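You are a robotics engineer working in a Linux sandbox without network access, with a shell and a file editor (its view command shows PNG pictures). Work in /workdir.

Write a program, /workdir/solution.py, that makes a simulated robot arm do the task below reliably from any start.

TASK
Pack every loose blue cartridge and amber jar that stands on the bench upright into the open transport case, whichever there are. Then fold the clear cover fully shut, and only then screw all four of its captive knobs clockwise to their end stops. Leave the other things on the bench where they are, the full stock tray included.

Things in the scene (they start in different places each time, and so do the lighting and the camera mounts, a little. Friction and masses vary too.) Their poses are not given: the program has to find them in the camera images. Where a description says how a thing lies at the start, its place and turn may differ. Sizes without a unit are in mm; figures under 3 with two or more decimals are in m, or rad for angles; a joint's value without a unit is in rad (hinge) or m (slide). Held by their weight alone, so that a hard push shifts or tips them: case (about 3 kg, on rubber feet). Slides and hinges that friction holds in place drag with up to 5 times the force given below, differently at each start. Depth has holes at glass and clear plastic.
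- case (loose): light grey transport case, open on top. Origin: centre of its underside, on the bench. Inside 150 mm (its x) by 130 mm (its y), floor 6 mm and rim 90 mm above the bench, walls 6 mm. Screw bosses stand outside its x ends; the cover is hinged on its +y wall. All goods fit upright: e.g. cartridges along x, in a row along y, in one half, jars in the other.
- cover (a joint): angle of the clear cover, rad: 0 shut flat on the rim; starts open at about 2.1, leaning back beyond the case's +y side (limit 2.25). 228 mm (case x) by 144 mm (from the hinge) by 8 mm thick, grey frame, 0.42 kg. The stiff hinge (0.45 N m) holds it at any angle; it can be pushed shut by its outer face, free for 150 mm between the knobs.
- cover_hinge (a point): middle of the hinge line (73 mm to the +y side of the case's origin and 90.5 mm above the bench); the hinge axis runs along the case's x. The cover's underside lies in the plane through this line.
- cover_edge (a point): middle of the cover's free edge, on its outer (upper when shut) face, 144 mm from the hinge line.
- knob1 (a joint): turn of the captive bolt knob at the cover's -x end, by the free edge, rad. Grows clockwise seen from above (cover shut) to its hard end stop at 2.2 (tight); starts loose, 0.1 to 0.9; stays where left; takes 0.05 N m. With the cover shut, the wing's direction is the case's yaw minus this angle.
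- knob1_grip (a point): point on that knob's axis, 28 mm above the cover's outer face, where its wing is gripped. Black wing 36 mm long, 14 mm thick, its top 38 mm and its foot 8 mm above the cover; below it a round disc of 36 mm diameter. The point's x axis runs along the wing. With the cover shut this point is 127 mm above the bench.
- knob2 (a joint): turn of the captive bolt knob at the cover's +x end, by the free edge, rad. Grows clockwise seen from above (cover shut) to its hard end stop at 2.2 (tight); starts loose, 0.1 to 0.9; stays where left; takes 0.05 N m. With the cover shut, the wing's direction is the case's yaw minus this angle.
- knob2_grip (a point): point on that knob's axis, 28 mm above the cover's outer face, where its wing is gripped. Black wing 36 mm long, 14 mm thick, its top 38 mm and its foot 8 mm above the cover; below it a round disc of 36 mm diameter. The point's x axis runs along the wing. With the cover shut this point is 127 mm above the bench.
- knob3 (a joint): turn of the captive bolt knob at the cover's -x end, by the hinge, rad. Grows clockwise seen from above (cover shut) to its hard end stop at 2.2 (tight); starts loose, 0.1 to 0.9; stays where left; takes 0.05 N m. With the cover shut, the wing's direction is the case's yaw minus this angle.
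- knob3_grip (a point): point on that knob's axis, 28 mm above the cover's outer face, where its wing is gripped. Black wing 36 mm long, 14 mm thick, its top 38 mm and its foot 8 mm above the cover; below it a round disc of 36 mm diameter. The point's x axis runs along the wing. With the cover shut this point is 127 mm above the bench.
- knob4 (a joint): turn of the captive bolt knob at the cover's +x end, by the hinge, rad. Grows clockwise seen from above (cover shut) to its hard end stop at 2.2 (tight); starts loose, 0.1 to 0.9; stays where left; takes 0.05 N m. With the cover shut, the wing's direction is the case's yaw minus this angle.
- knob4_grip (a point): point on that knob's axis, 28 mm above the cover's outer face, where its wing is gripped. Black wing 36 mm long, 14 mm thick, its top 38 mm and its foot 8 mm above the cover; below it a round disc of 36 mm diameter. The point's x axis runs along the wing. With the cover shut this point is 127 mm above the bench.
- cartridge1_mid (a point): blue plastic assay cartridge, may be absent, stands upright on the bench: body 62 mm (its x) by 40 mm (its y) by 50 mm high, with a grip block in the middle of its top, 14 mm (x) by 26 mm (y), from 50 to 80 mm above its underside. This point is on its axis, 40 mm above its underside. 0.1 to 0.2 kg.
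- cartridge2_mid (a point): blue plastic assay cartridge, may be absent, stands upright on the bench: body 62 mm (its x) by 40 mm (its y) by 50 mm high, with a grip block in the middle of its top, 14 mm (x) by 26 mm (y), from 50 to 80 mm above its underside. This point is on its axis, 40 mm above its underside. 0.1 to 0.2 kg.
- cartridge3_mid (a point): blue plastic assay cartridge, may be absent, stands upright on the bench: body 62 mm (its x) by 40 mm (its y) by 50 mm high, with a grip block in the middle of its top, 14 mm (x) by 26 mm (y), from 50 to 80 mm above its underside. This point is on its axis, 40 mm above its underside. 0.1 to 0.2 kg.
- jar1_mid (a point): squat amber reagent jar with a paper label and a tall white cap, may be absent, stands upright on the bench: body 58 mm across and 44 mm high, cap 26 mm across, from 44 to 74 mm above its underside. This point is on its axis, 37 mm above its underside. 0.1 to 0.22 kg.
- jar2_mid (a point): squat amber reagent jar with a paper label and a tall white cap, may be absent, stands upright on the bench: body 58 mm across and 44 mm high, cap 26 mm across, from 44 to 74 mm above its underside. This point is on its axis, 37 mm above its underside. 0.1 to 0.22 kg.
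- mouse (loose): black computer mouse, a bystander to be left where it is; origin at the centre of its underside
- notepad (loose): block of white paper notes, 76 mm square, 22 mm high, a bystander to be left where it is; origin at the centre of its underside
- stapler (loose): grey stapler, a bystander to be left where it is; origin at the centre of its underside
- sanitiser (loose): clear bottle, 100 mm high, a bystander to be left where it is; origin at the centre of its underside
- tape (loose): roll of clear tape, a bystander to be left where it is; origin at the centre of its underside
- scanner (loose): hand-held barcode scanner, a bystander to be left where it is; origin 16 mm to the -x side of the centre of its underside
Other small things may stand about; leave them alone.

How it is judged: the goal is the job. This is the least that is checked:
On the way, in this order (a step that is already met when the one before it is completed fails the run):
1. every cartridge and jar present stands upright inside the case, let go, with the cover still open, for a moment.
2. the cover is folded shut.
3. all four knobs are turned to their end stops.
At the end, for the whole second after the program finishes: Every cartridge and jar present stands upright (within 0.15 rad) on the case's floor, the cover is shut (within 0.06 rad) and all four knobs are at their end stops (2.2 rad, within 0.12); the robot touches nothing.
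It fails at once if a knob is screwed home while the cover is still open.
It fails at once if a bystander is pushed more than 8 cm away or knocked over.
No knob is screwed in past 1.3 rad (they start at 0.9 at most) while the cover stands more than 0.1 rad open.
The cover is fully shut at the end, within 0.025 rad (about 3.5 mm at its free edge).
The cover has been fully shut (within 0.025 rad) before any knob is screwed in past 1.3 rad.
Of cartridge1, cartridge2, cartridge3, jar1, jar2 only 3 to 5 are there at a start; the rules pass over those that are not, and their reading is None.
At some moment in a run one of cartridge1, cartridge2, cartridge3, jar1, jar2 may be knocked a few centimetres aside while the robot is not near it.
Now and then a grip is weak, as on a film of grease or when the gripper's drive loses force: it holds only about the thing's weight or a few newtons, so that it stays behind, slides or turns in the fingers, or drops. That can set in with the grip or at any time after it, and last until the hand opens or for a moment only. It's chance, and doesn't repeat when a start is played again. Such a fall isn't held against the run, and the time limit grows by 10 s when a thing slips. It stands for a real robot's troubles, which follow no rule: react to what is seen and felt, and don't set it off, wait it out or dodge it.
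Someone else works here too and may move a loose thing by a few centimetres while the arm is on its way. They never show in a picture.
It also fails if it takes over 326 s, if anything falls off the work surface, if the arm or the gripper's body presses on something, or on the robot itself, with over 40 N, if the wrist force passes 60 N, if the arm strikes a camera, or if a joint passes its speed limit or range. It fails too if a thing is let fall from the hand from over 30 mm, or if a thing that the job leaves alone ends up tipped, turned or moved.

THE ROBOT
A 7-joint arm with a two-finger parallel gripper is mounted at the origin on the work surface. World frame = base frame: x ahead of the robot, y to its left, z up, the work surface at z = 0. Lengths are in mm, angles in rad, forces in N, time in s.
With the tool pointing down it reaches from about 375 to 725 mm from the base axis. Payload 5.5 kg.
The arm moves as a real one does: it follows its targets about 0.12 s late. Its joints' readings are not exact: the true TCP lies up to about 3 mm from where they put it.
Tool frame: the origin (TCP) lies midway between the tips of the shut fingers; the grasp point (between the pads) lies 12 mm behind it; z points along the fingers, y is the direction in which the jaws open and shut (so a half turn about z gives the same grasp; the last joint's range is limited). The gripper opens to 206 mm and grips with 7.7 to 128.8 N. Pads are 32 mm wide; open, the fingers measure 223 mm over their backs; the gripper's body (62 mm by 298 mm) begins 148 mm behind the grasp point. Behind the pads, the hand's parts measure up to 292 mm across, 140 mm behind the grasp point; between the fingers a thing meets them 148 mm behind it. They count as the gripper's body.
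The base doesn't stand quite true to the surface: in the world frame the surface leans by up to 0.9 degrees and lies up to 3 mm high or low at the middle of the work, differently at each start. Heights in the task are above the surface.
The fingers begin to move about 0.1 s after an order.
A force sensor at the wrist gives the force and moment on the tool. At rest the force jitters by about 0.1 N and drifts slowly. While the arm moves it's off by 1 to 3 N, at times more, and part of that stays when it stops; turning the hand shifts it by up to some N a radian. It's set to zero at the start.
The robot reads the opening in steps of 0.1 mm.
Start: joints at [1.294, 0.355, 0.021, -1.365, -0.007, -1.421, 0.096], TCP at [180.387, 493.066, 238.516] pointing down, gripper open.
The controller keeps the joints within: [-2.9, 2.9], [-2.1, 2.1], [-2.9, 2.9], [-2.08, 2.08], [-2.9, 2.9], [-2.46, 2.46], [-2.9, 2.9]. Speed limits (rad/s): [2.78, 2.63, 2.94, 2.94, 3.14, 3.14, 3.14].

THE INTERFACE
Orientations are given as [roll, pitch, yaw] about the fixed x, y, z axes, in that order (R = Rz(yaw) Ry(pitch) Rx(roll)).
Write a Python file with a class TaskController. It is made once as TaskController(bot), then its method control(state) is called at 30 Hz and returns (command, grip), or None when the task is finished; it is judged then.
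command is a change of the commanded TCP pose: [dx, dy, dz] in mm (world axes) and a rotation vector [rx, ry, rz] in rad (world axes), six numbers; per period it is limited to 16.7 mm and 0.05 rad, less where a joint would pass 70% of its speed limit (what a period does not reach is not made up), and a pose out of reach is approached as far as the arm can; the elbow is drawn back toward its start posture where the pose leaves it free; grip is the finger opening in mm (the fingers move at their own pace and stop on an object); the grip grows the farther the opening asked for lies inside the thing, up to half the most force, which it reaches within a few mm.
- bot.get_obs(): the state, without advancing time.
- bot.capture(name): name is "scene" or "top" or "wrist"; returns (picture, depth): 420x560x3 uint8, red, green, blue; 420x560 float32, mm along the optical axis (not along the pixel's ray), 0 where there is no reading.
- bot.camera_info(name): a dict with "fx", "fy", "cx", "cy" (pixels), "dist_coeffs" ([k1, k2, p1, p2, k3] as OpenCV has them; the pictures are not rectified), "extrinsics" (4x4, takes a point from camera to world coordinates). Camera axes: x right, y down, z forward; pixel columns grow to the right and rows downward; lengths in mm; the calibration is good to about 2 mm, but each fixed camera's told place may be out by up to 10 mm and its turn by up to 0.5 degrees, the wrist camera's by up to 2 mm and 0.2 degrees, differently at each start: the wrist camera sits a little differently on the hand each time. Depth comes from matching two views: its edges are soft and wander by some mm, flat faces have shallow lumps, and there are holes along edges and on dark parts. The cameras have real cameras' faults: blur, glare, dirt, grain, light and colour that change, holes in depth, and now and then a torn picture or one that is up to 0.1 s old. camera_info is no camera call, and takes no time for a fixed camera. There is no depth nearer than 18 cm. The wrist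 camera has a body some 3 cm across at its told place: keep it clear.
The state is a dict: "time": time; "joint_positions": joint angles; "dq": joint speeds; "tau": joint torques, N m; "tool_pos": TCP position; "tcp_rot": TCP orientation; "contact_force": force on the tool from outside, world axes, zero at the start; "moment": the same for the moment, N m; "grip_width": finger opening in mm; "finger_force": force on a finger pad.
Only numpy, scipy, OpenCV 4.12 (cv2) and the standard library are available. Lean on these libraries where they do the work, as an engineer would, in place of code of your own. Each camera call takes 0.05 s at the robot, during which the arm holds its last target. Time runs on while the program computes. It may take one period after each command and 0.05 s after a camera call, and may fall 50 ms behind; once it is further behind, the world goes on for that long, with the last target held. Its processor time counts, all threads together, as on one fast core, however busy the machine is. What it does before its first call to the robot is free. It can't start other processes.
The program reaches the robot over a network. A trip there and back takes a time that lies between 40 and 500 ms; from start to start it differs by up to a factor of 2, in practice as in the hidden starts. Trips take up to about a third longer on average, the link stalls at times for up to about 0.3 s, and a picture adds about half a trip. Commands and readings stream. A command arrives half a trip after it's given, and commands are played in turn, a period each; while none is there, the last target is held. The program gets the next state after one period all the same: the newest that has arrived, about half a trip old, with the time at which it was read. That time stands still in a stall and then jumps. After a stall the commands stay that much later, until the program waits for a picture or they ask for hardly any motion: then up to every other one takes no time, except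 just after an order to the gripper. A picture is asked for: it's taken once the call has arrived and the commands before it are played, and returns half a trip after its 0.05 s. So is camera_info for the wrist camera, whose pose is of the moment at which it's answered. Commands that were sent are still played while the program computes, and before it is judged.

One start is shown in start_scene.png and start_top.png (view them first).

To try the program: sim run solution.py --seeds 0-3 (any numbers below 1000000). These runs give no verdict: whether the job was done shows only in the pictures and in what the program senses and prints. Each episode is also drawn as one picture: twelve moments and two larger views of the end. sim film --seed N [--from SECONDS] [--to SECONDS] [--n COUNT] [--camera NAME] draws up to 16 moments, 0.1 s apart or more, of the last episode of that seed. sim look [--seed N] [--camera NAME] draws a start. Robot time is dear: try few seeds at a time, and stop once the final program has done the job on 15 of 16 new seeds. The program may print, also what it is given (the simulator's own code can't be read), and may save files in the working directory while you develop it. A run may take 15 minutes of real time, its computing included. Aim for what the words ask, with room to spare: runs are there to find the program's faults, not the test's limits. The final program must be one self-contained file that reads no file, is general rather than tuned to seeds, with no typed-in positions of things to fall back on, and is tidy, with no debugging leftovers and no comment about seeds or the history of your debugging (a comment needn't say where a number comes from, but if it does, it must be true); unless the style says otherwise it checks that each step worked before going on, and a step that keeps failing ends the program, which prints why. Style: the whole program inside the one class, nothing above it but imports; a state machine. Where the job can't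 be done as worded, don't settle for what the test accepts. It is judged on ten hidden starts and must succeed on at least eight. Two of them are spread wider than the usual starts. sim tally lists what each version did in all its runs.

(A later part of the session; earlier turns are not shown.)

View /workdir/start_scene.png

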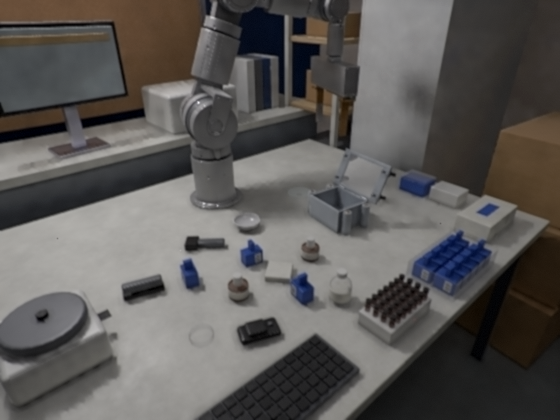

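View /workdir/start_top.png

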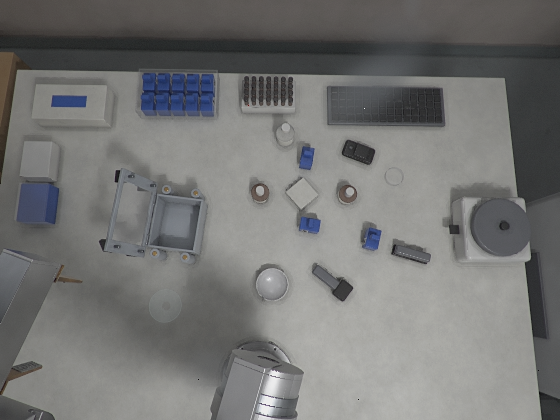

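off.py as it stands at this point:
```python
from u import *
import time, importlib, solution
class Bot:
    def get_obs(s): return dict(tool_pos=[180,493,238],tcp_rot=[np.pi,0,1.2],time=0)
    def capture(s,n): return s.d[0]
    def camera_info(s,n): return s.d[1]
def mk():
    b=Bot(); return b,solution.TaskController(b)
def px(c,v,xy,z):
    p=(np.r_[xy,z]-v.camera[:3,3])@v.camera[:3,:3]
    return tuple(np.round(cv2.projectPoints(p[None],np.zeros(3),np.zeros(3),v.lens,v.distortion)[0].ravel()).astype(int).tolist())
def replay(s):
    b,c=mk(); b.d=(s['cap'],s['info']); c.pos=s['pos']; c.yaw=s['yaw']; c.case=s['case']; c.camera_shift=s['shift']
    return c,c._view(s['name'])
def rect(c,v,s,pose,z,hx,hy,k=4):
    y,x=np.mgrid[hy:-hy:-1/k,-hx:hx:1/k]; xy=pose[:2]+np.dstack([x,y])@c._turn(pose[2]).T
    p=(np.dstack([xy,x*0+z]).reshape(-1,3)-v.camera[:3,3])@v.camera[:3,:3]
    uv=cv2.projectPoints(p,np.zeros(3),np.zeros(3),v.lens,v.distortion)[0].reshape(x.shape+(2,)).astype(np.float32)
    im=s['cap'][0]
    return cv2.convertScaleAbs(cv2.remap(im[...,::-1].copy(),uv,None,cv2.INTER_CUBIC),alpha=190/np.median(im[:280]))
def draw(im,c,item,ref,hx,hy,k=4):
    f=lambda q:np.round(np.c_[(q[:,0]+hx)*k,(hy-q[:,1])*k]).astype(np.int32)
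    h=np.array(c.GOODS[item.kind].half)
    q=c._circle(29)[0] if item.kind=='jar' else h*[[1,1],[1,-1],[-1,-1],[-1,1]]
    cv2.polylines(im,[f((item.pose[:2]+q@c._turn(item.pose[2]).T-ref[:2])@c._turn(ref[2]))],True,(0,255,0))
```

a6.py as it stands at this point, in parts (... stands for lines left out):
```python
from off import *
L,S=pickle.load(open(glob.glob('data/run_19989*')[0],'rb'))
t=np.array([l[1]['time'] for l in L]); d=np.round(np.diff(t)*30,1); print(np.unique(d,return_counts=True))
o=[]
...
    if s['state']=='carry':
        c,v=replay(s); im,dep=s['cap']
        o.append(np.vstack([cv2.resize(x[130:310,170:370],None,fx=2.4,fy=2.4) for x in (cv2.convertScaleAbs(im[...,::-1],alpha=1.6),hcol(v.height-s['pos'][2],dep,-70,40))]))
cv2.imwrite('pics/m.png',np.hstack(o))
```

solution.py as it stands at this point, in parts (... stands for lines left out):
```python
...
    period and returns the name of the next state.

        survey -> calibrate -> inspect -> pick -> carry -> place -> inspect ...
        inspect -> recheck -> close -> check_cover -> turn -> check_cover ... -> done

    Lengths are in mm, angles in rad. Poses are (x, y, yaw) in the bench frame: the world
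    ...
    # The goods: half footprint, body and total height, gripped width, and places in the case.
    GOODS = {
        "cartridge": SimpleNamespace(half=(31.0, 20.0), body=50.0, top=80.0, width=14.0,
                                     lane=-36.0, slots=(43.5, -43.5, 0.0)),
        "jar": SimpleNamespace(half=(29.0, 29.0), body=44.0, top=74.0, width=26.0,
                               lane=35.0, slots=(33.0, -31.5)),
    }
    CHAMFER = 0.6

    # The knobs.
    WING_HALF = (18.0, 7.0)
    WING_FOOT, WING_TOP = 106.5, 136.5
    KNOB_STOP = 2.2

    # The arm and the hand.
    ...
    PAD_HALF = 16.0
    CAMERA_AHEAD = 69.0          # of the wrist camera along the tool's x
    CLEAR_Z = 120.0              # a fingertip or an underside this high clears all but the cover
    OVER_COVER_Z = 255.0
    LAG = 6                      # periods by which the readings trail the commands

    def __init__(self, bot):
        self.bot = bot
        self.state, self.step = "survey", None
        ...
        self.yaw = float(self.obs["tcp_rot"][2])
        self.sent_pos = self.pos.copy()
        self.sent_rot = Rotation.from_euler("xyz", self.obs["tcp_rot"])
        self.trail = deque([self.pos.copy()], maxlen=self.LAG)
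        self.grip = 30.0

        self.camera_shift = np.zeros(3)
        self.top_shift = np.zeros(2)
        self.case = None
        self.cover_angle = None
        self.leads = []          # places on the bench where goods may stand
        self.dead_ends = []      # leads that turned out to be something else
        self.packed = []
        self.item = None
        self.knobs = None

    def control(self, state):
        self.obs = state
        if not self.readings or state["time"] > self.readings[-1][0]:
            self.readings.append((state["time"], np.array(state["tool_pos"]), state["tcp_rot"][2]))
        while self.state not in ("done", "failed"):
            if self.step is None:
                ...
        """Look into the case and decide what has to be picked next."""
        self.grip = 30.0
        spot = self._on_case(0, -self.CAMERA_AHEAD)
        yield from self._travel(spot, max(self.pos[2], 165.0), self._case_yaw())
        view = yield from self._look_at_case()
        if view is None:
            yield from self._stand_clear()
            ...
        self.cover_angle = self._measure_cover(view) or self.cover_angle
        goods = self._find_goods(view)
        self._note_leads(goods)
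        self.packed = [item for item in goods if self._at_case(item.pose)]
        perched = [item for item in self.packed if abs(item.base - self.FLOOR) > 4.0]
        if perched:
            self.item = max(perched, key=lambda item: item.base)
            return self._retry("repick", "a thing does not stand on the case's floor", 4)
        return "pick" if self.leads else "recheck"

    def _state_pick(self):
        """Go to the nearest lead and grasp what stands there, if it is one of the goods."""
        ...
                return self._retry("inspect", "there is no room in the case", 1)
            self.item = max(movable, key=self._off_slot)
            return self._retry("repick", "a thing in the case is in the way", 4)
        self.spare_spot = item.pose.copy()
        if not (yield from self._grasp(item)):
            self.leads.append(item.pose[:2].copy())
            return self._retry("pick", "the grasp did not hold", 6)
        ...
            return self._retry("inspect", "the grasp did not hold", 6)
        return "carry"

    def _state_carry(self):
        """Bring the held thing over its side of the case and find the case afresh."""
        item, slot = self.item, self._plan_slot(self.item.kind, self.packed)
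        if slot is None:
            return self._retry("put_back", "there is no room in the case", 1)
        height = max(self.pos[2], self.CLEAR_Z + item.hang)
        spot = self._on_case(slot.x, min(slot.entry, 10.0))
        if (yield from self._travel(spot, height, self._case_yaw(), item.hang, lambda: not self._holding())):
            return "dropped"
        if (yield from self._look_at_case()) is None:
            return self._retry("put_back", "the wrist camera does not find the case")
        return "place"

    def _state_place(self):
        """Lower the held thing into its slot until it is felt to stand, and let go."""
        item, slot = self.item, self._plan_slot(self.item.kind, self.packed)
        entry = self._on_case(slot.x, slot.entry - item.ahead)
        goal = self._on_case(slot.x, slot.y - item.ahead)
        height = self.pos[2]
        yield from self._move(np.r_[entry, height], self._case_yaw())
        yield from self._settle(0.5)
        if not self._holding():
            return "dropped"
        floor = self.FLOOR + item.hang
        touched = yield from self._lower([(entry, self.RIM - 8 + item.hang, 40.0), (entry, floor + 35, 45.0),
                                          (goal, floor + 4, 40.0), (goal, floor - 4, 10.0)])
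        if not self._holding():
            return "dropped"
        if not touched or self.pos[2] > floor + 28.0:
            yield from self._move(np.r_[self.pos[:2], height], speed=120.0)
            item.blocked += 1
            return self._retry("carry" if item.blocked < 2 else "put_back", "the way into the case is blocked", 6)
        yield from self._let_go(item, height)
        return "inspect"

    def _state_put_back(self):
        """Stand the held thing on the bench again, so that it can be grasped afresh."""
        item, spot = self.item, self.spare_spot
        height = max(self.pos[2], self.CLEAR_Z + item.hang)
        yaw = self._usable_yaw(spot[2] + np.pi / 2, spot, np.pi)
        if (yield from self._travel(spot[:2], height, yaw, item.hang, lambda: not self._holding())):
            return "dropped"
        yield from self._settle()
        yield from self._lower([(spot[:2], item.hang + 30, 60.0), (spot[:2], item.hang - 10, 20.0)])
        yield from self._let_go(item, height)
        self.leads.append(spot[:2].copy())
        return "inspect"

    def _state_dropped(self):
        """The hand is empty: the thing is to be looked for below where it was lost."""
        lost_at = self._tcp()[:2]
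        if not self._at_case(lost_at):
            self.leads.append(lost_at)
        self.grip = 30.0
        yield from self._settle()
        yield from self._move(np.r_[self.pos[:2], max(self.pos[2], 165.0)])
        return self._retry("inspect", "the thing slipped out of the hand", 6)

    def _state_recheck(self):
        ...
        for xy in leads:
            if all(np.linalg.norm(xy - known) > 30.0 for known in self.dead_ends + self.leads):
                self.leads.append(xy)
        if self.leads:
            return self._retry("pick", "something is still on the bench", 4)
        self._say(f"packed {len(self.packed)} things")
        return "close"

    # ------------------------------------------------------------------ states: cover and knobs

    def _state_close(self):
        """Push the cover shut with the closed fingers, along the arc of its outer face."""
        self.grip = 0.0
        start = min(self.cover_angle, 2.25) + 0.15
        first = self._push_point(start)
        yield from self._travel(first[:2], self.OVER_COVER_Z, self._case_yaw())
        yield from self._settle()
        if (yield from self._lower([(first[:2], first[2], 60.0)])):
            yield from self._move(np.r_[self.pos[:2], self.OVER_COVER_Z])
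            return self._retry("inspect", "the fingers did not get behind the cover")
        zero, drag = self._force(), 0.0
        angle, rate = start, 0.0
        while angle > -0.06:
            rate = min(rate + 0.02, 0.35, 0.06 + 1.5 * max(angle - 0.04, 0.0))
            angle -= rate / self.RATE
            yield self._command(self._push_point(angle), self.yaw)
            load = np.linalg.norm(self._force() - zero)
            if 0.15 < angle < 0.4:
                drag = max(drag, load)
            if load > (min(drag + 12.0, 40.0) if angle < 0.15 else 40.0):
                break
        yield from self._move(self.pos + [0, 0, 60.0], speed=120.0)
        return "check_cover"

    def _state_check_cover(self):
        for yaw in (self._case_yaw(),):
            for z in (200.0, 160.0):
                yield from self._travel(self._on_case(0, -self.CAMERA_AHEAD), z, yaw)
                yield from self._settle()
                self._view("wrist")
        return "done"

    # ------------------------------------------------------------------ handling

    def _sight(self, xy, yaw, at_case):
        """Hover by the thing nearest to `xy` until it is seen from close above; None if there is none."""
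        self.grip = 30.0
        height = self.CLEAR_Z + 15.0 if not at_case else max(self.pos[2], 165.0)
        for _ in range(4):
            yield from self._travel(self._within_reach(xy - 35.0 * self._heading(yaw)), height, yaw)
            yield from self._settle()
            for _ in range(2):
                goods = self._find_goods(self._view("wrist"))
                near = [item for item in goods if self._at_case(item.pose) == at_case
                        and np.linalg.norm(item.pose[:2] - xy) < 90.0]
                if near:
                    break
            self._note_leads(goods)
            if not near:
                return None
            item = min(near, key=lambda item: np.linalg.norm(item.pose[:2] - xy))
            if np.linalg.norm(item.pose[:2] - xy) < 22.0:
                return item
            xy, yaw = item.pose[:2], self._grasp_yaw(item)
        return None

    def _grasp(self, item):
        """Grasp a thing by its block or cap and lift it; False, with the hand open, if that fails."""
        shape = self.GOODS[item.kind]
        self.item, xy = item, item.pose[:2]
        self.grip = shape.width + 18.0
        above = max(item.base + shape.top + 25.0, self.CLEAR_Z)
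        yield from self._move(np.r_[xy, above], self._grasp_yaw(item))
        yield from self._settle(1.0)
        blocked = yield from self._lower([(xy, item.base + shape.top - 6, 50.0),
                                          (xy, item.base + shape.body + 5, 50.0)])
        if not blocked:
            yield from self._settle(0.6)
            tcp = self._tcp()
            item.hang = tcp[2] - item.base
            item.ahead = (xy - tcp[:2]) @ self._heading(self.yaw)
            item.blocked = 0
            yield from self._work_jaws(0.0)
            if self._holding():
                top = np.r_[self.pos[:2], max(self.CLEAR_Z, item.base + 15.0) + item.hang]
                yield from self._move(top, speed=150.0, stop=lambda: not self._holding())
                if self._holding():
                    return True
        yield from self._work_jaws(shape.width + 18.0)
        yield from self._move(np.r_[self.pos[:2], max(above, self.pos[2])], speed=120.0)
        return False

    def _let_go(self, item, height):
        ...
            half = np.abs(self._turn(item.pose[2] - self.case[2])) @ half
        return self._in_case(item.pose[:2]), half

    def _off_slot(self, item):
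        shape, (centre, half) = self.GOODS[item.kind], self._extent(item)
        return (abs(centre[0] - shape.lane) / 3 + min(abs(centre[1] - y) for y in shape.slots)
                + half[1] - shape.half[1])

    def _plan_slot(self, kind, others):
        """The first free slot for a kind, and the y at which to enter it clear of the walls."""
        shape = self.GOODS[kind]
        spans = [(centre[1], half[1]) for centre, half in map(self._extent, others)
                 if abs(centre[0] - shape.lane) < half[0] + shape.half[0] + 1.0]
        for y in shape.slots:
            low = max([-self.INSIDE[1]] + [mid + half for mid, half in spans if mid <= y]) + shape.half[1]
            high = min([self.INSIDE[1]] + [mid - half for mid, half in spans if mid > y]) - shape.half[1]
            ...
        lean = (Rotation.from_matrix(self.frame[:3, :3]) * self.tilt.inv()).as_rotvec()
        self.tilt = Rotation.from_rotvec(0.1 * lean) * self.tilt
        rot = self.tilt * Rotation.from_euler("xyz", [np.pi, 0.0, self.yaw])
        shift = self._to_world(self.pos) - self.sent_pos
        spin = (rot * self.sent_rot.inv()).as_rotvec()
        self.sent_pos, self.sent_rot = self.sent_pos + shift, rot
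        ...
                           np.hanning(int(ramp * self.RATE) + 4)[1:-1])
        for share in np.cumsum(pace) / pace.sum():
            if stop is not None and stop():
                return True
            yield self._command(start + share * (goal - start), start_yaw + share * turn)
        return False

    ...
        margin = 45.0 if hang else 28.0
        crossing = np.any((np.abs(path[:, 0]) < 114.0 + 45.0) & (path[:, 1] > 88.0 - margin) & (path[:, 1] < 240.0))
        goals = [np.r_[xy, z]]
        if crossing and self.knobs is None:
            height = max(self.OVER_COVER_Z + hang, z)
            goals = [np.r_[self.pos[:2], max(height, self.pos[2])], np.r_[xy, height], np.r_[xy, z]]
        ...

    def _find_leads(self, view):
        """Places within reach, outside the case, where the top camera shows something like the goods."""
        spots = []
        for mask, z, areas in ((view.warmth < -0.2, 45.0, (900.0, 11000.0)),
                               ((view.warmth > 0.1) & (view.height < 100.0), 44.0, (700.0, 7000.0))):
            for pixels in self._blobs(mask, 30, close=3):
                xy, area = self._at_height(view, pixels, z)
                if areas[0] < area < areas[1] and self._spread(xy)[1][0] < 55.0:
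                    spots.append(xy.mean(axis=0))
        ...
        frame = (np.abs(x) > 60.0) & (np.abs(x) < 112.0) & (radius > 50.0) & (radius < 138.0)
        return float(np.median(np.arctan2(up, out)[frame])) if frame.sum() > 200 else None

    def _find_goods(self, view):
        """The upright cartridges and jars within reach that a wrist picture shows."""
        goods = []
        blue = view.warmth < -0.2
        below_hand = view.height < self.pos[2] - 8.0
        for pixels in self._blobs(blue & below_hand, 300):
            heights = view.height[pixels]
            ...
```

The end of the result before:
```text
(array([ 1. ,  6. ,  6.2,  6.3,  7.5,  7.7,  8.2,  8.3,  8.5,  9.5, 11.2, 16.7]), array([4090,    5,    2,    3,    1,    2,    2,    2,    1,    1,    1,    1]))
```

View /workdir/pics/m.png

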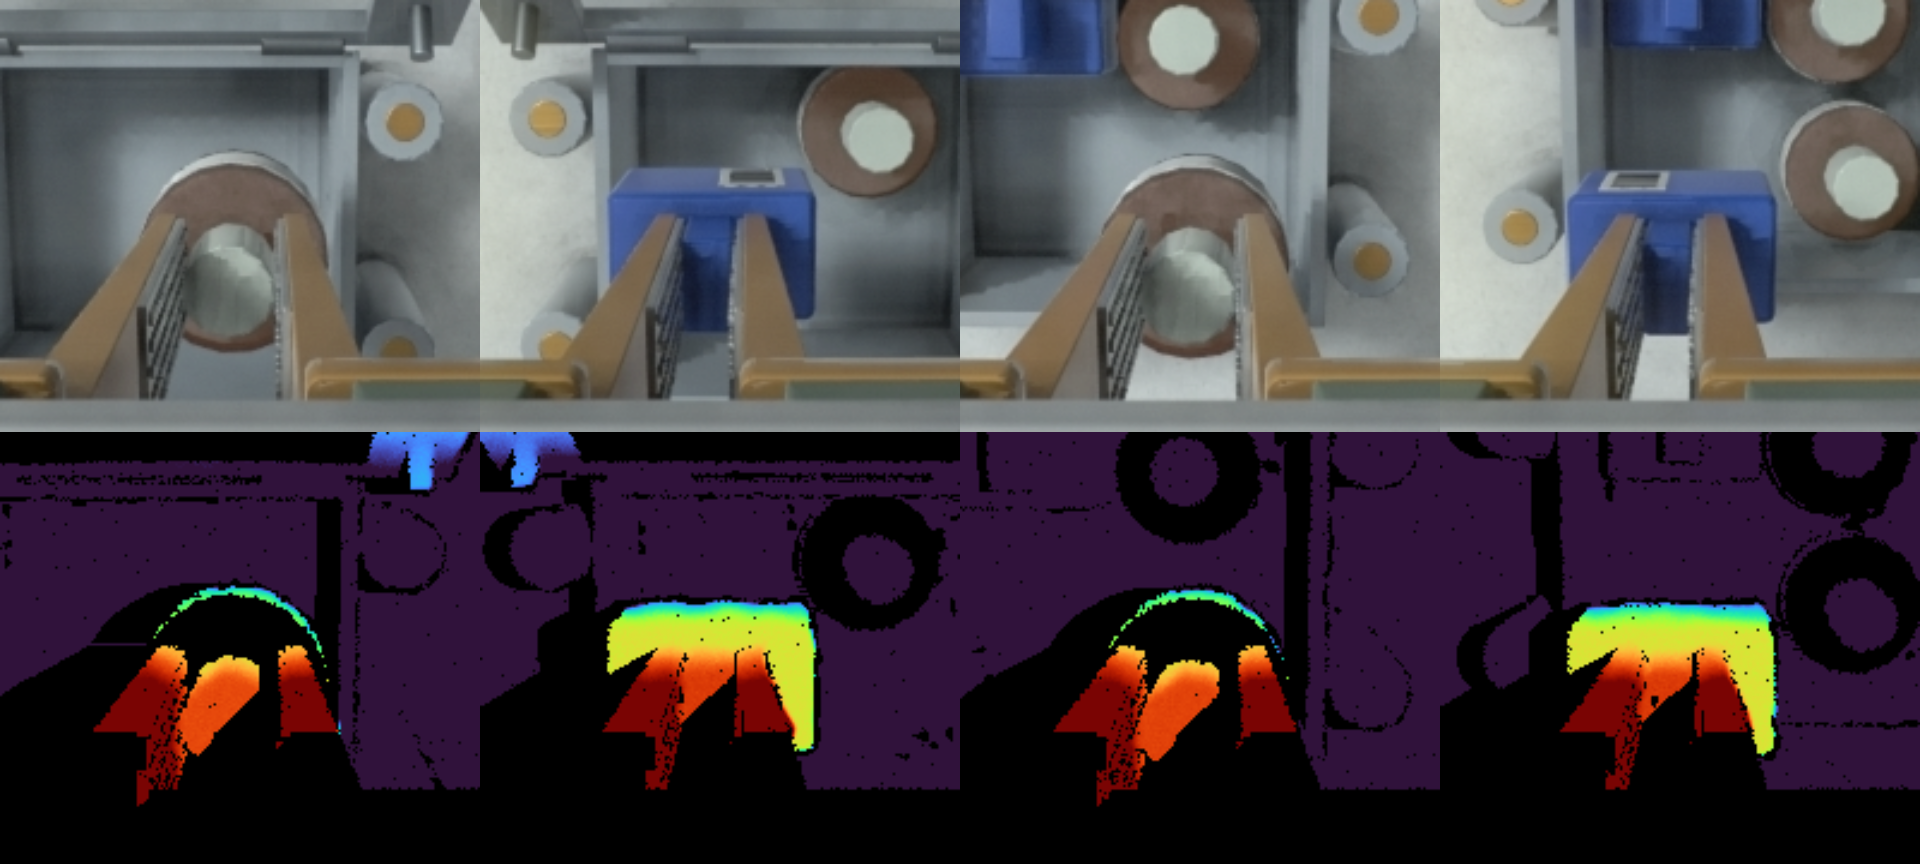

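```bash
cd /workdir; cat > ed.py <<'E'
import re
class Ed:
    def __init__(s): s.t=open('solution.py').read()
    def rep(s,a,b):
        assert s.t.count(a)==1,(s.t.count(a),a); s.t=s.t.replace(a,b)
    def fn(s,name,new):
        m=re.search(r'(    @staticmethod\n)?    def '+name+r'\(.*?(?=\n    def |\n    @|\n    # ---|\Z)',s.t,re.S); assert m,name
        s.t=s.t[:m.start()]+(new.strip('\n')+'\n' if new else '')+s.t[m.end()+(0 if new else 1):]
    def save(s): open('solution.py','w').write(s.t)
E
cat > e1.py <<'E'
from ed import Ed
e=Ed()
e.rep('''    WING_FOOT, WING_TOP = 106.5, 136.5
''','''    DISC_RADIUS = 18.0
    WING_FOOT, WING_TOP = 106.5, 136.5
''')
e.rep('''    LAG = 6                      # periods by which the readings trail the commands
''','''    LAG = 6                      # periods by which the readings trail the commands
    SQUEEZE = 1.5                # how far inside a thing the jaws are ordered: firm, yet it can yield
''')
e.rep('''        self.trail = deque([self.pos.copy()], maxlen=self.LAG)
''','''        self.trail = deque([self.pos.copy()], maxlen=self.LAG)
        self.trim = np.zeros(3)  # sideways correction for the joints' friction
        self.stalled = False
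''')
e.rep('''        self.knobs = None
''','''        self.spare_spot = None   # where the last thing stood on the bench
        self.wings = None        # the knobs' turns, as last seen
        self.tight = set()       # the knobs whose end stops have been felt
''')
e.rep('''        if not self.readings or state["time"] > self.readings[-1][0]:
''','''        self.stalled = bool(self.readings) and state["time"] <= self.readings[-1][0]
        if not self.stalled:
''')
e.rep('''        self.dead_ends = []''','''        self.bench_checked = False
        self.dead_ends = []''')
e.rep('''        self.packed = [item for item in goods if self._at_case(item.pose)]
''','''        self.packed = self._packed_among(goods)
''')
e.rep('''        return "pick" if self.leads else "recheck"
''','''        if self.leads:
            return "pick"
        return "close" if self.bench_checked else "recheck"
''')
e.rep('''        self.spare_spot = item.pose.copy()
''','''        self.spare_spot, self.bench_checked = item.pose.copy(), False
''')
e.rep('''        self._say(f"packed {len(self.packed)} things")
        return "close"
''','''        self.bench_checked = True
        return "inspect"
''')
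e.fn('_state_carry','''
    def _state_carry(self):
        """Bring the held thing over its side of the case; see the case, its load and the grip afresh."""
        item, slot = self.item, self._plan_slot(self.item.kind, self.packed)
        if slot is None:
            return self._retry("put_back", "there is no room in the case", 2)
        height = max(self.pos[2], self.CLEAR_Z + item.hang)
        spot = self._on_case(slot.x, min(slot.entry, 10.0))
        if (yield from self._travel(spot, height, self._case_yaw(), item.hang, self._lost)):
            return "dropped"
        view = yield from self._look_at_case()
        if self._lost():
            return "dropped"
        if view is None:
            return self._retry("put_back", "the wrist camera does not find the case")
        item.hang, lean = self._measure_held(view, item)
        if abs(lean) > self.GOODS[item.kind].most_lean:
            return self._retry("put_back", "the thing has turned in the fingers")
        seen = self._packed_among(self._find_goods(view, self.pos[2] - item.hang - 5.0))
        self.packed = seen + [old for old in self.packed
                              if all(np.linalg.norm(old.centre - new.centre) > 30.0 for new in seen)]
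        return "place"
''')
e.fn('_state_place','''
    def _state_place(self):
        """Lower the held thing into its slot until it is felt to stand, and let go."""
        item, slot = self.item, self._plan_slot(self.item.kind, self.packed)
        if slot is None:
            return self._retry("put_back", "there is no room in the case", 2)
        entry = self._on_case(slot.x, slot.entry - item.ahead)
        goal = self._on_case(slot.x, slot.y - item.ahead)
        height = max(self.pos[2], self.CLEAR_Z + item.hang)
        if (yield from self._move(np.r_[entry, height], self._case_yaw(), speed=100.0, stop=self._lost)):
            return "dropped"
        yield from self._settle()
        # Heights of the underside; slow wherever it could meet the rim, a neighbour or the floor.
        legs = [(entry, self.RIM + 3, 30.0), (entry, self.RIM - 6, 10.0), (entry, 59.0, 40.0),
                (entry, 45.0, 12.0 if self.packed else 40.0), (goal, self.FLOOR + 3, 35.0), (goal, self.FLOOR - 6, 6.0)]
        touched = yield from self._lower([(xy, z + item.hang, speed) for xy, z, speed in legs], self._lost)
        if self._lost():
            return "dropped"
        if not touched or self.pos[2] - item.hang > self.FLOOR + 28.0:
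            yield from self._rise(height, 45.0, self._lost)
            item.blocked += 1
            return self._retry("carry" if item.blocked < 2 else "put_back", "the way into the case is blocked", 6)
        yield from self._let_go(self.GOODS[item.kind].width + 14.0, self.RIM + 5.0)
        return "inspect"
''')
e.fn('_state_put_back','''
    def _state_put_back(self):
        """Stand the held thing on the bench again, so that it can be grasped afresh."""
        item, spot = self.item, self.spare_spot
        height = max(self.pos[2], self.CLEAR_Z + item.hang)
        yaw = self._usable_yaw(spot[2] + np.pi / 2, spot, np.pi)
        if (yield from self._travel(spot[:2], height, yaw, item.hang, self._lost)):
            return "dropped"
        yield from self._settle()
        item.hang, _ = self._measure_held(self._view("wrist"), item)
        yield from self._lower([(spot[:2], item.hang + 12, 45.0), (spot[:2], item.hang - 15, 10.0)], self._lost)
        shape = self.GOODS[item.kind]
        yield from self._let_go(shape.width + 18.0, shape.top + 5.0)
        self.leads.append(spot[:2].copy())
        return "inspect"
''')
e.fn('_state_dropped','''
    def _state_dropped(self):
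        """The hand is empty: the thing is to be looked for below where it was lost."""
        lost_at = self._tcp()[:2]
        if not self._at_case(lost_at):
            self.leads.append(lost_at)
        yield from self._let_go(self.GOODS[self.item.kind].width + 14.0, self.CLEAR_Z)
        return self._retry("inspect", "the thing slipped out of the hand", 6)
''')
e.rep('''        yield from self._travel(spot, max(self.pos[2], 165.0), self._case_yaw())
''','''        yield from self._travel(spot, self.LOOK_Z, self._case_yaw())
''')
e.rep('''    OVER_COVER_Z = 255.0
''','''    LOOK_Z = 170.0               # fingertip height for a look into the case
    OVER_COVER_Z = 255.0
''')
e.rep("else max(self.pos[2], 165.0)","else self.LOOK_Z + 15.0")
e.rep("slots=(43.5, -43.5, 0.0))","slots=(43.5, -43.5, 0.0), most_lean=0.08)")
e.rep("slots=(33.0, -31.5))","slots=(33.0, -31.5), most_lean=0.13)")
e.fn('_state_close','''
    def _state_close(self):
        """Push the cover shut with the closed fingers, along the arc of its outer face."""
        self.grip = 0.0
        angle = (self.cover_angle or 2.25) + 0.17
        first = self._push_point(angle)
        yield from self._travel(first[:2], self.OVER_COVER_Z, self._case_yaw())
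        yield from self._settle()
        if (yield from self._lower([(first[:2], first[2] + 40.0, 60.0), (first[:2], first[2], 30.0)])):
            yield from self._rise(self.OVER_COVER_Z, 60.0)
            return self._retry("check_cover", "the fingers did not get behind the cover")
        self.trim[:] = 0.0
        zero, rate, loads = self._force(), 0.0, deque([0.0], maxlen=20)
        while angle > -0.06:
            load = self._force() - zero
            if np.linalg.norm(load) > 45.0 or (angle < 0.06 and load[2] > max(loads[0], 3.0) + 5.0):
                break
            if not self.stalled:
                rate = min(rate + 0.02, 0.35, 0.04 + 1.5 * max(angle - 0.025, 0.0))
                angle -= rate / self.RATE
                loads.append(load[2])
            yield self._command(self._push_point(angle), self.yaw)
        yield self._command(self._push_point(max(angle, 0.0) + 0.04), self.yaw)
        yield from self._move(self._push_point(max(angle, 0.0) + 0.15), speed=100.0)
        self.cover_angle = max(angle, 0.0)
        return "check_cover"
''')
e.fn('_state_check_cover','''
    def _state_check_cover(self):
        """Look down on the case: is the cover shut, and which knobs are still loose?"""
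        height = 195.0 if self._cover_down() else self.OVER_COVER_Z
        yield from self._travel(self._on_case(0, -self.CAMERA_AHEAD), height, self._case_yaw())
        yield from self._settle()
        view = self._view("wrist")
        pose = self._find_shut_case(view)
        if pose is None:
            pose = self._find_open_case(view)
            self.case = self.case if pose is None else pose
            angle = self._measure_cover(view)
            if angle is None or angle < 0.1:
                return self._retry("check_cover", "the wrist camera does not find the cover")
            self.cover_angle = angle
            return self._retry("close", "the cover is not shut")
        self.case = pose
        self.cover_angle = self._measure_gap(view)
        if self.cover_angle > 0.014:
            return self._retry("close", "the cover is not shut")
        self.wings = [self._measure_wing(view, self._on_case(*bolt)) for bolt in self.BOLTS]
        self.tight = {knob for knob in self.tight if self.wings[knob] > self.KNOB_STOP - 0.2}
        if len(self.tight) < len(self.BOLTS):
            return "turn"
        self._say(f"done: {len(self.packed)} things packed, cover shut, all knobs at their stops")
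        return "done"

    def _state_turn(self):
        """Grip the next loose knob by its wing and turn it clockwise until its end stop is felt."""
        knob = next(knob for knob in (0, 2, 3, 1) if knob not in self.tight)
        self.grip = 2 * self.WING_HALF[1] + 16.0
        axis, above = self._on_case(*self.BOLTS[knob]), self.WING_TOP + 22.0
        yaw = self._wing_yaw(self.wings[knob], axis)
        yield from self._travel(self._within_reach(axis - 55.0 * self._heading(yaw)), above, yaw)
        yield from self._settle()
        view = self._view("wrist")
        disc, seen = self._fit_outline(view, view.grey, self._circle(self.DISC_RADIUS), np.r_[axis, 0.0], self.WING_FOOT)
        if seen < 0.35 or not self._wing_is_there(view, disc[:2]):
            return self._retry("check_cover", "a knob is not where it was seen", 4)
        axis = disc[:2]
        turn = self._measure_wing(view, axis)
        yield from self._move(np.r_[axis, above], self._wing_yaw(turn, axis), speed=150.0)
        yield from self._settle()
        legs = [(axis, self.WING_TOP + 3, 30.0), (axis, self.WING_TOP - 5, 14.0), (axis, self.WING_FOOT + 8, 30.0)]
        stopped = False
        if not (yield from self._lower(legs)):
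            yield from self._work_jaws(2 * self.WING_HALF[1] - self.SQUEEZE)
            stopped = yield from self._screw(turn)
        yield from self._let_go(2 * self.WING_HALF[1] + 14.0, self.WING_TOP + 3.0, above)
        if not stopped:
            return self._retry("check_cover", "a knob did not come to its end stop", 5)
        self.tight.add(knob)
        return "turn" if len(self.tight) < len(self.BOLTS) else "check_cover"
''')
e.fn('_grasp','''
    def _grasp(self, item):
        """Grasp a thing by its block or cap and lift it; False, with the hand open, if that fails."""
        shape = self.GOODS[item.kind]
        self.item, xy = item, item.pose[:2]
        self.grip = shape.width + 16.0
        top = item.base + shape.top
        yield from self._move(np.r_[xy, max(top + 30.0, self.CLEAR_Z - 10.0)], self._grasp_yaw(item), speed=150.0)
        yield from self._settle()
        if not (yield from self._lower([(xy, top + 3, 40.0), (xy, top - 5, 15.0), (xy, item.base + shape.body + 5, 35.0)])):
            yield from self._work_jaws(shape.width - self.SQUEEZE)
            tcp = self._tcp()
            item.hang = tcp[2] - item.base
            item.ahead = (xy - tcp[:2]) @ self._heading(self.yaw)
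            item.blocked = 0
            if self.obs["grip_width"] < shape.width + 4.0:
                if self._at_case(xy):
                    yield from self._rise(self.RIM + item.hang, 40.0, self._lost)
                height = max(self.CLEAR_Z, item.base + 15.0) + item.hang
                yield from self._move(np.r_[self.pos[:2], height], speed=150.0, stop=self._lost)
                if not self._lost():
                    return True
        yield from self._let_go(shape.width + 16.0, top + 5.0)
        return False
''')
e.fn('_let_go','''
    def _let_go(self, opening, clear, height=CLEAR_Z + 15.0):
        """Open the hand, draw the fingers straight up to `clear`, and go on up to `height`."""
        yield from self._work_jaws(opening)
        yield from self._rise(clear, 60.0)
        yield from self._move(np.r_[self.pos[:2], max(height, self.pos[2])], speed=150.0)
''')
e.fn('_holding','''
    def _lost(self):
        """Whether the jaws have closed past the held thing's width."""
        return self.obs["grip_width"] < self.GOODS[self.item.kind].width - 0.7 * self.SQUEEZE

    def _screw(self, turn):
        """Turn the gripped wing clockwise from `turn`; True if its end stop is felt where it should be."""
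        stop_yaw = self.yaw - (self.KNOB_STOP - turn)
        zero_force, zero_moment = self._force(), self.obs["moment"][2]
        rate, moments, felt = 0.0, deque([0.0] * 15, maxlen=15), False
        while self.yaw > stop_yaw - 0.15 and abs(self.obs["joint_positions"][6]) < 2.86:
            moment, load = self.obs["moment"][2] - zero_moment, self._force() - zero_force
            left = self._wrap(self.obs["tcp_rot"][2] - stop_yaw)
            if moment > 0.8 or (left < 0.08 and moment > max(moments[0] + 0.15, 0.33)):
                felt = left < 0.08
                break
            if self.obs["grip_width"] > 2 * self.WING_HALF[1] + 5.0 or np.linalg.norm(load) > 40.0:
                break
            if not self.stalled:
                rate = min(rate + 0.1, 0.9, 0.15 + 3.0 * max(self.yaw - stop_yaw - 0.04, 0.0))
                moments.append(moment)
                side = np.linalg.norm(load[:2])
                if side > 6.0:
                    self.trim[:2] += 0.004 * (side - 6.0) * load[:2] / side
            yield self._command(self.pos, self.yaw - (0.0 if self.stalled else rate / self.RATE))
        yield self._command(self.pos, self.yaw + np.clip(self._wrap(self.obs["tcp_rot"][2] - self.yaw), 0.0, 0.03))
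        return felt and self.obs["grip_width"] < 2 * self.WING_HALF[1] + 2.0

    def _wing_yaw(self, turn, axis):
        """Tool yaw along a wing from which the last joint has most room for the rest of the turn."""
        halfway = self.case[2] - (turn + self.KNOB_STOP) / 2
        bearing = np.arctan2(axis[1], axis[0])
        return bearing + self._wrap(halfway - bearing, np.pi) + (self.KNOB_STOP - turn) / 2

    def _cover_down(self):
        return self.cover_angle is not None and self.cover_angle < 0.2
''')
e.fn('_extent','''
    def _packed_among(self, goods):
        """Those of the goods that are at the case, each with its bounding box in the case's frame."""
        packed = [item for item in goods if self._at_case(item.pose)]
        for item in packed:
            item.centre, item.half = self._in_case(item.pose[:2]), np.array(self.GOODS[item.kind].half)
            if item.kind == "cartridge":
                item.half = np.abs(self._turn(item.pose[2] - self.case[2])) @ item.half
        return packed
''')
e.fn('_off_slot','''
    def _off_slot(self, item):
        shape = self.GOODS[item.kind]
        return (abs(item.centre[0] - shape.lane) / 3 + min(abs(item.centre[1] - y) for y in shape.slots)
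                + item.half[1] - shape.half[1])
''')
e.rep('''        spans = [(centre[1], half[1]) for centre, half in map(self._extent, others)
                 if abs(centre[0] - shape.lane) < half[0] + shape.half[0] + 1.0]
''','''        spans = [(other.centre[1], other.half[1]) for other in others
                 if abs(other.centre[0] - shape.lane) < other.half[0] + shape.half[0] + 1.0]
''')
e.rep("shift = self._to_world(self.pos) - self.sent_pos","shift = self._to_world(self.pos + self.trim) - self.sent_pos")
e.rep('''                return True
            yield self._command(start + share''','''                return True
            self.trim *= 0.85
            yield self._command(start + share''')
e.rep("if crossing and self.knobs is None:","if crossing and not self._cover_down():")
e.fn('_settle','''
    def _settle(self):
        """Wait until the tool rests; make up, once, for motion that the arm's controller left out."""
        for attempt in range(2):
            begun = self.obs["time"]
            yield from self._hold(0.25)
            while self.obs["time"] < begun + 1.6 and not (self._still() and self._shortfall() < 5.0):
                yield self._command(self.pos, self.yaw)
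            if self._shortfall() < 5.0 or attempt:
                return
            goal, yaw = self.pos, self.yaw
            self.sent_pos, self.trim = np.array(self.obs["tool_pos"], float), np.zeros(3)
            self.sent_rot = Rotation.from_euler("xyz", self.obs["tcp_rot"])
            self.pos, self.yaw = self._tcp(), yaw + self._wrap(self.obs["tcp_rot"][2] - yaw)
            self.tilt = self.sent_rot * Rotation.from_euler("xyz", [np.pi, 0.0, self.yaw]).inv()
            yield from self._move(goal, yaw, speed=100.0)

    def _shortfall(self):
        """How far the tool is from its commanded pose; 0.02 rad count as 5 mm."""
        twist = (self.sent_rot * Rotation.from_euler("xyz", self.obs["tcp_rot"]).inv()).magnitude()
        return max(np.linalg.norm(self.pos - self._tcp()), 250.0 * twist)
''')
e.fn('_lower','''
    def _keep_to_line(self):
        """Trim away the sideways error that the joints' friction causes in a slow vertical move."""
        self.trim[:2] = np.clip(self.trim[:2] + 0.09 * np.clip((self.trail[0] - self._tcp())[:2], -2.0, 2.0), -5.0, 5.0)

    def _lower(self, legs, stop=None):
        """Go down through (xy, z, speed) legs; True, with the load taken off, if something is touched."""
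        zero, speed = self._force(), 0.0
        legs, waited = deque(legs), 0
        while waited < self.LAG and not (stop is not None and stop()):
            load = self._force() - zero
            if load[2] > 4.5 or np.linalg.norm(load) > 25.0:
                yield self._command(np.r_[self.pos[:2], min(self._tcp()[2] + 0.4, self.pos[2] + 15.0)], self.yaw)
                return True
            while legs and self.pos[2] <= legs[0][1] + 1e-6:
                legs.popleft()
            pos = self.pos
            if not legs:
                waited += not self.stalled
            elif not self.stalled:
                xy, z, top_speed = legs[0]
                end_speed = legs[1][2] if len(legs) > 1 else 5.0
                speed = min(speed + 200.0 / self.RATE, top_speed, np.sqrt(end_speed ** 2 + 400.0 * (pos[2] - z)))
                pos = pos + min(speed / self.RATE / (pos[2] - z), 1.0) * (np.r_[xy, z] - pos)
                if np.linalg.norm(load[:2]) < 3.0:
                    self._keep_to_line()
                else:
                    self.trim[:2] += 0.004 * load[:2]
            yield self._command(pos, self.yaw)
        return False

    def _rise(self, z, top_speed, stop=None):
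        """Go straight up to `z`. The friction now acts the other way, and so does the trim."""
        speed, trim = 0.0, -self.trim
        for count in itertools.count():
            if self.pos[2] >= z or (stop is not None and stop()):
                return
            speed = min(speed + 200.0 / self.RATE, top_speed, np.sqrt(100.0 + 600.0 * (z - self.pos[2])))
            if count < self.LAG:
                self.trim += 0.3 * (trim - self.trim)
            elif not self.stalled:
                self._keep_to_line()
            yield self._command(self.pos + [0.0, 0.0, speed / self.RATE], self.yaw)
''')
e.rep('''        spots = []
        for mask, z, areas in ((view.warmth < -0.2, 45.0, (900.0, 11000.0)),
                               ((view.warmth > 0.1) & (view.height < 100.0), 44.0, (700.0, 7000.0))):
            for pixels in self._blobs(mask, 30, close=3):
''','''        spots = []
        low = cv2.dilate(view.height, np.ones((11, 11), np.uint8)) < 150.0
        for mask, z, areas in ((view.warmth < -0.2, 45.0, (900.0, 11000.0)), (view.warmth > 0.1, 44.0, (700.0, 7000.0))):
            for pixels in self._blobs(mask & low, 30, close=3):
''')
e.rep('''    def _find_goods(self, view):
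        """The upright cartridges and jars within reach that a wrist picture shows."""''','''    def _find_shut_case(self, view):
        """The case's pose from the outline of a cover that lies on it; None if there is no such cover."""
        top = self.HINGE_Z + self.COVER_THICKNESS
        half = np.array([114.0, self.COVER_LENGTH / 2])
        for pixels in self._blobs((view.height > top - 8.0) & (view.height < self.WING_TOP + 20.0), 2000, close=3):
            level = np.abs(view.height[pixels] - top - 4.0) < 12.0
            if level.sum() < 1000:
                continue
            centre, size, degrees = cv2.minAreaRect(view.xy[pixels][level])
            if np.any(np.abs(np.sort(size)[::-1] - 2 * half) > 25.0):
                continue
            yaw = np.radians(degrees) + (0.0 if size[0] > size[1] else np.pi / 2)
            pose = np.r_[centre, self.case[2] + self._wrap(yaw - self.case[2], np.pi)]
            relief = cv2.GaussianBlur(-np.clip(view.height, top - 30.0, top), (0, 0), 1.0)
            for _ in range(2):
                pose, seen = self._fit_outline(view, relief, self._rectangle(half, 20), pose, top)
            if seen > 0.25:
                return np.r_[pose[:2] - self._turn(pose[2]) @ [0.0, self.HINGE_Y - half[1]], pose[2]]
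        return None

    def _measure_gap(self, view):
        """The angle of a nearly shut cover, from its frame's height at the free edge and at the hinge."""
        x, y = np.moveaxis(self._in_case(view.xy), -1, 0)
        frame = (np.abs(x) < 70.0) & (view.height > self.RIM) & (view.height < self.WING_TOP)
        strips = [view.height[frame & (np.abs(y - middle) < 3.5)] for middle in (-65.0, 66.0)]
        if min(len(strip) for strip in strips) < 50:
            return 0.1
        return float(np.median(strips[0]) - np.median(strips[1])) / 131.0

    def _wing_heights(self, view, axis):
        """Offsets from a knob's axis, on a fine grid, and the heights seen there at the wing's top."""
        offsets = np.mgrid[-20:20.1:0.5, -20:20.1:0.5].reshape(2, -1).T
        return offsets, self._sample(view, view.height, axis + offsets, self.WING_TOP, cv2.INTER_NEAREST)

    def _wing_is_there(self, view, axis):
        offsets, heights = self._wing_heights(view, axis)
        return not np.any(np.abs(heights[np.linalg.norm(offsets, axis=1) < 3.0] - 50.0) < 60.0)

    def _measure_wing(self, view, axis):
        """A knob's turn: that at which its wing's top best covers the points seen at that height."""
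        offsets, heights = self._wing_heights(view, axis)
        votes = np.where(heights > -50.0, np.clip((heights - self.WING_TOP + 4.0) / 2.0, -1.0, 1.0), 0.0)
        turns = np.arange(-0.4, np.pi - 0.4, 0.02)
        scores = []
        for turn in turns:
            inside = np.min(self.WING_HALF - np.abs(offsets @ self._turn(self.case[2] - turn)), axis=1)
            scores.append(votes @ np.clip(0.5 + inside / 4.0, 0.0, 1.0))
        weights = np.maximum(scores - np.percentile(scores, 80), 0.0)
        mean = np.angle(weights @ np.exp(2j * turns)) / 2
        return (mean + 0.4) % np.pi - 0.4

    def _measure_held(self, view, item):
        """How far the held thing's underside hangs below the TCP, and how it leans about the jaws' axis."""
        shape, tcp = self.GOODS[item.kind], self._tcp()
        ahead, aside = np.moveaxis((view.xy - tcp[:2]) @ self._turn(self.yaw), -1, 0)
        ahead, up = ahead - item.ahead, view.height - tcp[2]
        if item.kind == "cartridge":
            face, patch = shape.body, (np.abs(ahead) < 14.0) & (np.abs(np.abs(aside) - 23.0) < 4.0)
        else:
            face, patch = shape.top, np.hypot(ahead, aside) < 9.0
        patch &= (up > face - item.hang - 35.0) & (up < face - item.hang + 12.0)
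        if patch.sum() < 40:
            return item.hang, 0.0
        level, lean = least_squares(lambda p: p[0] + p[1] * ahead[patch] - up[patch], [np.median(up[patch]), 0.0],
                                    loss="soft_l1", f_scale=0.4).x
        return (face - level if abs(face - level - item.hang) > 2.5 else item.hang), lean

    def _find_goods(self, view, ceiling=None):
        """The upright cartridges and jars within reach, and below the hand, that a wrist picture shows."""''')
e.rep("view.height < self.pos[2] - 8.0","view.height < (ceiling or self.pos[2] - 8.0)")
e.save()
E
python3 e1.py; cat > a7.py <<'E'
from off import *
from types import SimpleNamespace as N
L,S=pickle.load(open(glob.glob('data/run_19989*')[0],'rb'))
k=['jar','cartridge']*2
o=[]
for s in S:
    c,v=replay(s)
    if s['state']=='carry':
        c.obs=min(L,key=lambda l:abs(l[1]['time']-s['t']))[1]; kk=k.pop(0)
        print(kk,s['pos'][2]-120,c._measure_held(v,N(kind=kk,ahead=0,hang=s['pos'][2]-116)))
    if s['state']=='check_cover':
        t=time.time();p=c._find_shut_case(v); print(c.case,p); c.case=p; print(c._measure_gap(v)); W=[c._measure_wing(v,c._on_case(*b)) for b in c.BOLTS]; print(np.array(W),time.time()-t)
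        im=rect(c,v,s,p,136.5,125,80)
        for b,w in zip(c.BOLTS,W):
            d,seen=c._fit_outline(v,v.grey,c._circle(18),np.r_[c._on_case(*b),0],106.5); print(c._in_case(d[:2]),seen,c._wing_is_there(v,d[:2]))
            q=b+(np.array([18,7])*[[1,1],[1,-1],[-1,-1],[-1,1]])@c._turn(-w).T
            cv2.polylines(im,[np.round(np.c_[(q[:,0]+125)*4,(80-q[:,1])*4]).astype(np.int32)],True,(0,255,0))
        im2=rect(c,v,s,p,106.5,125,80)
        for b in c.BOLTS: cv2.circle(im2,(int(b[0]+125)*4,int(80-b[1])*4),72,(0,255,0))
        o.append(np.hstack([im,im2]))
cv2.imwrite('pics/m.png',np.vstack(o))
E
python3 a7.py
```

View /workdir/pics/m.png

```text
jar 50.75177539891615 (np.float64(51.10723417256573), np.float64(0.005161177659484524))
cartridge 54.33189369989691 (np.float64(54.55970237583982), np.float64(-0.012727490830999258))
jar 47.57524578291191 (np.float64(46.974658286689404), np.float64(-0.017991832457322658))
cartridge 54.18671084282744 (np.float64(53.815252900243735), np.float64(-0.010789096018337122))
[481.977 282.651   0.222] [480.816 282.011   0.22 ]
-0.0003871772125477099
[0.381 0.801 0.463 0.526] 0.30156588554382324
[-97.013 -44.975] 0.6111111111111112 True
[ 97.913 -44.791] 0.8055555555555556 True
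[-96.799  44.358] 0.7222222222222222 True
[98.96  43.954] 0.4444444444444444 True
[481.977 282.651   0.222] [481.621 282.813   0.225]
0.0009595565213501909
[0.389 0.747 0.449 0.548] 0.312375545501709
[-96.345 -44.957] 0.5833333333333334 True
[ 97.692 -45.263] 0.8055555555555556 True
[-96.703  44.886] 0.7222222222222222 True
[99.466 43.329] 0.3888888888888889 True
```

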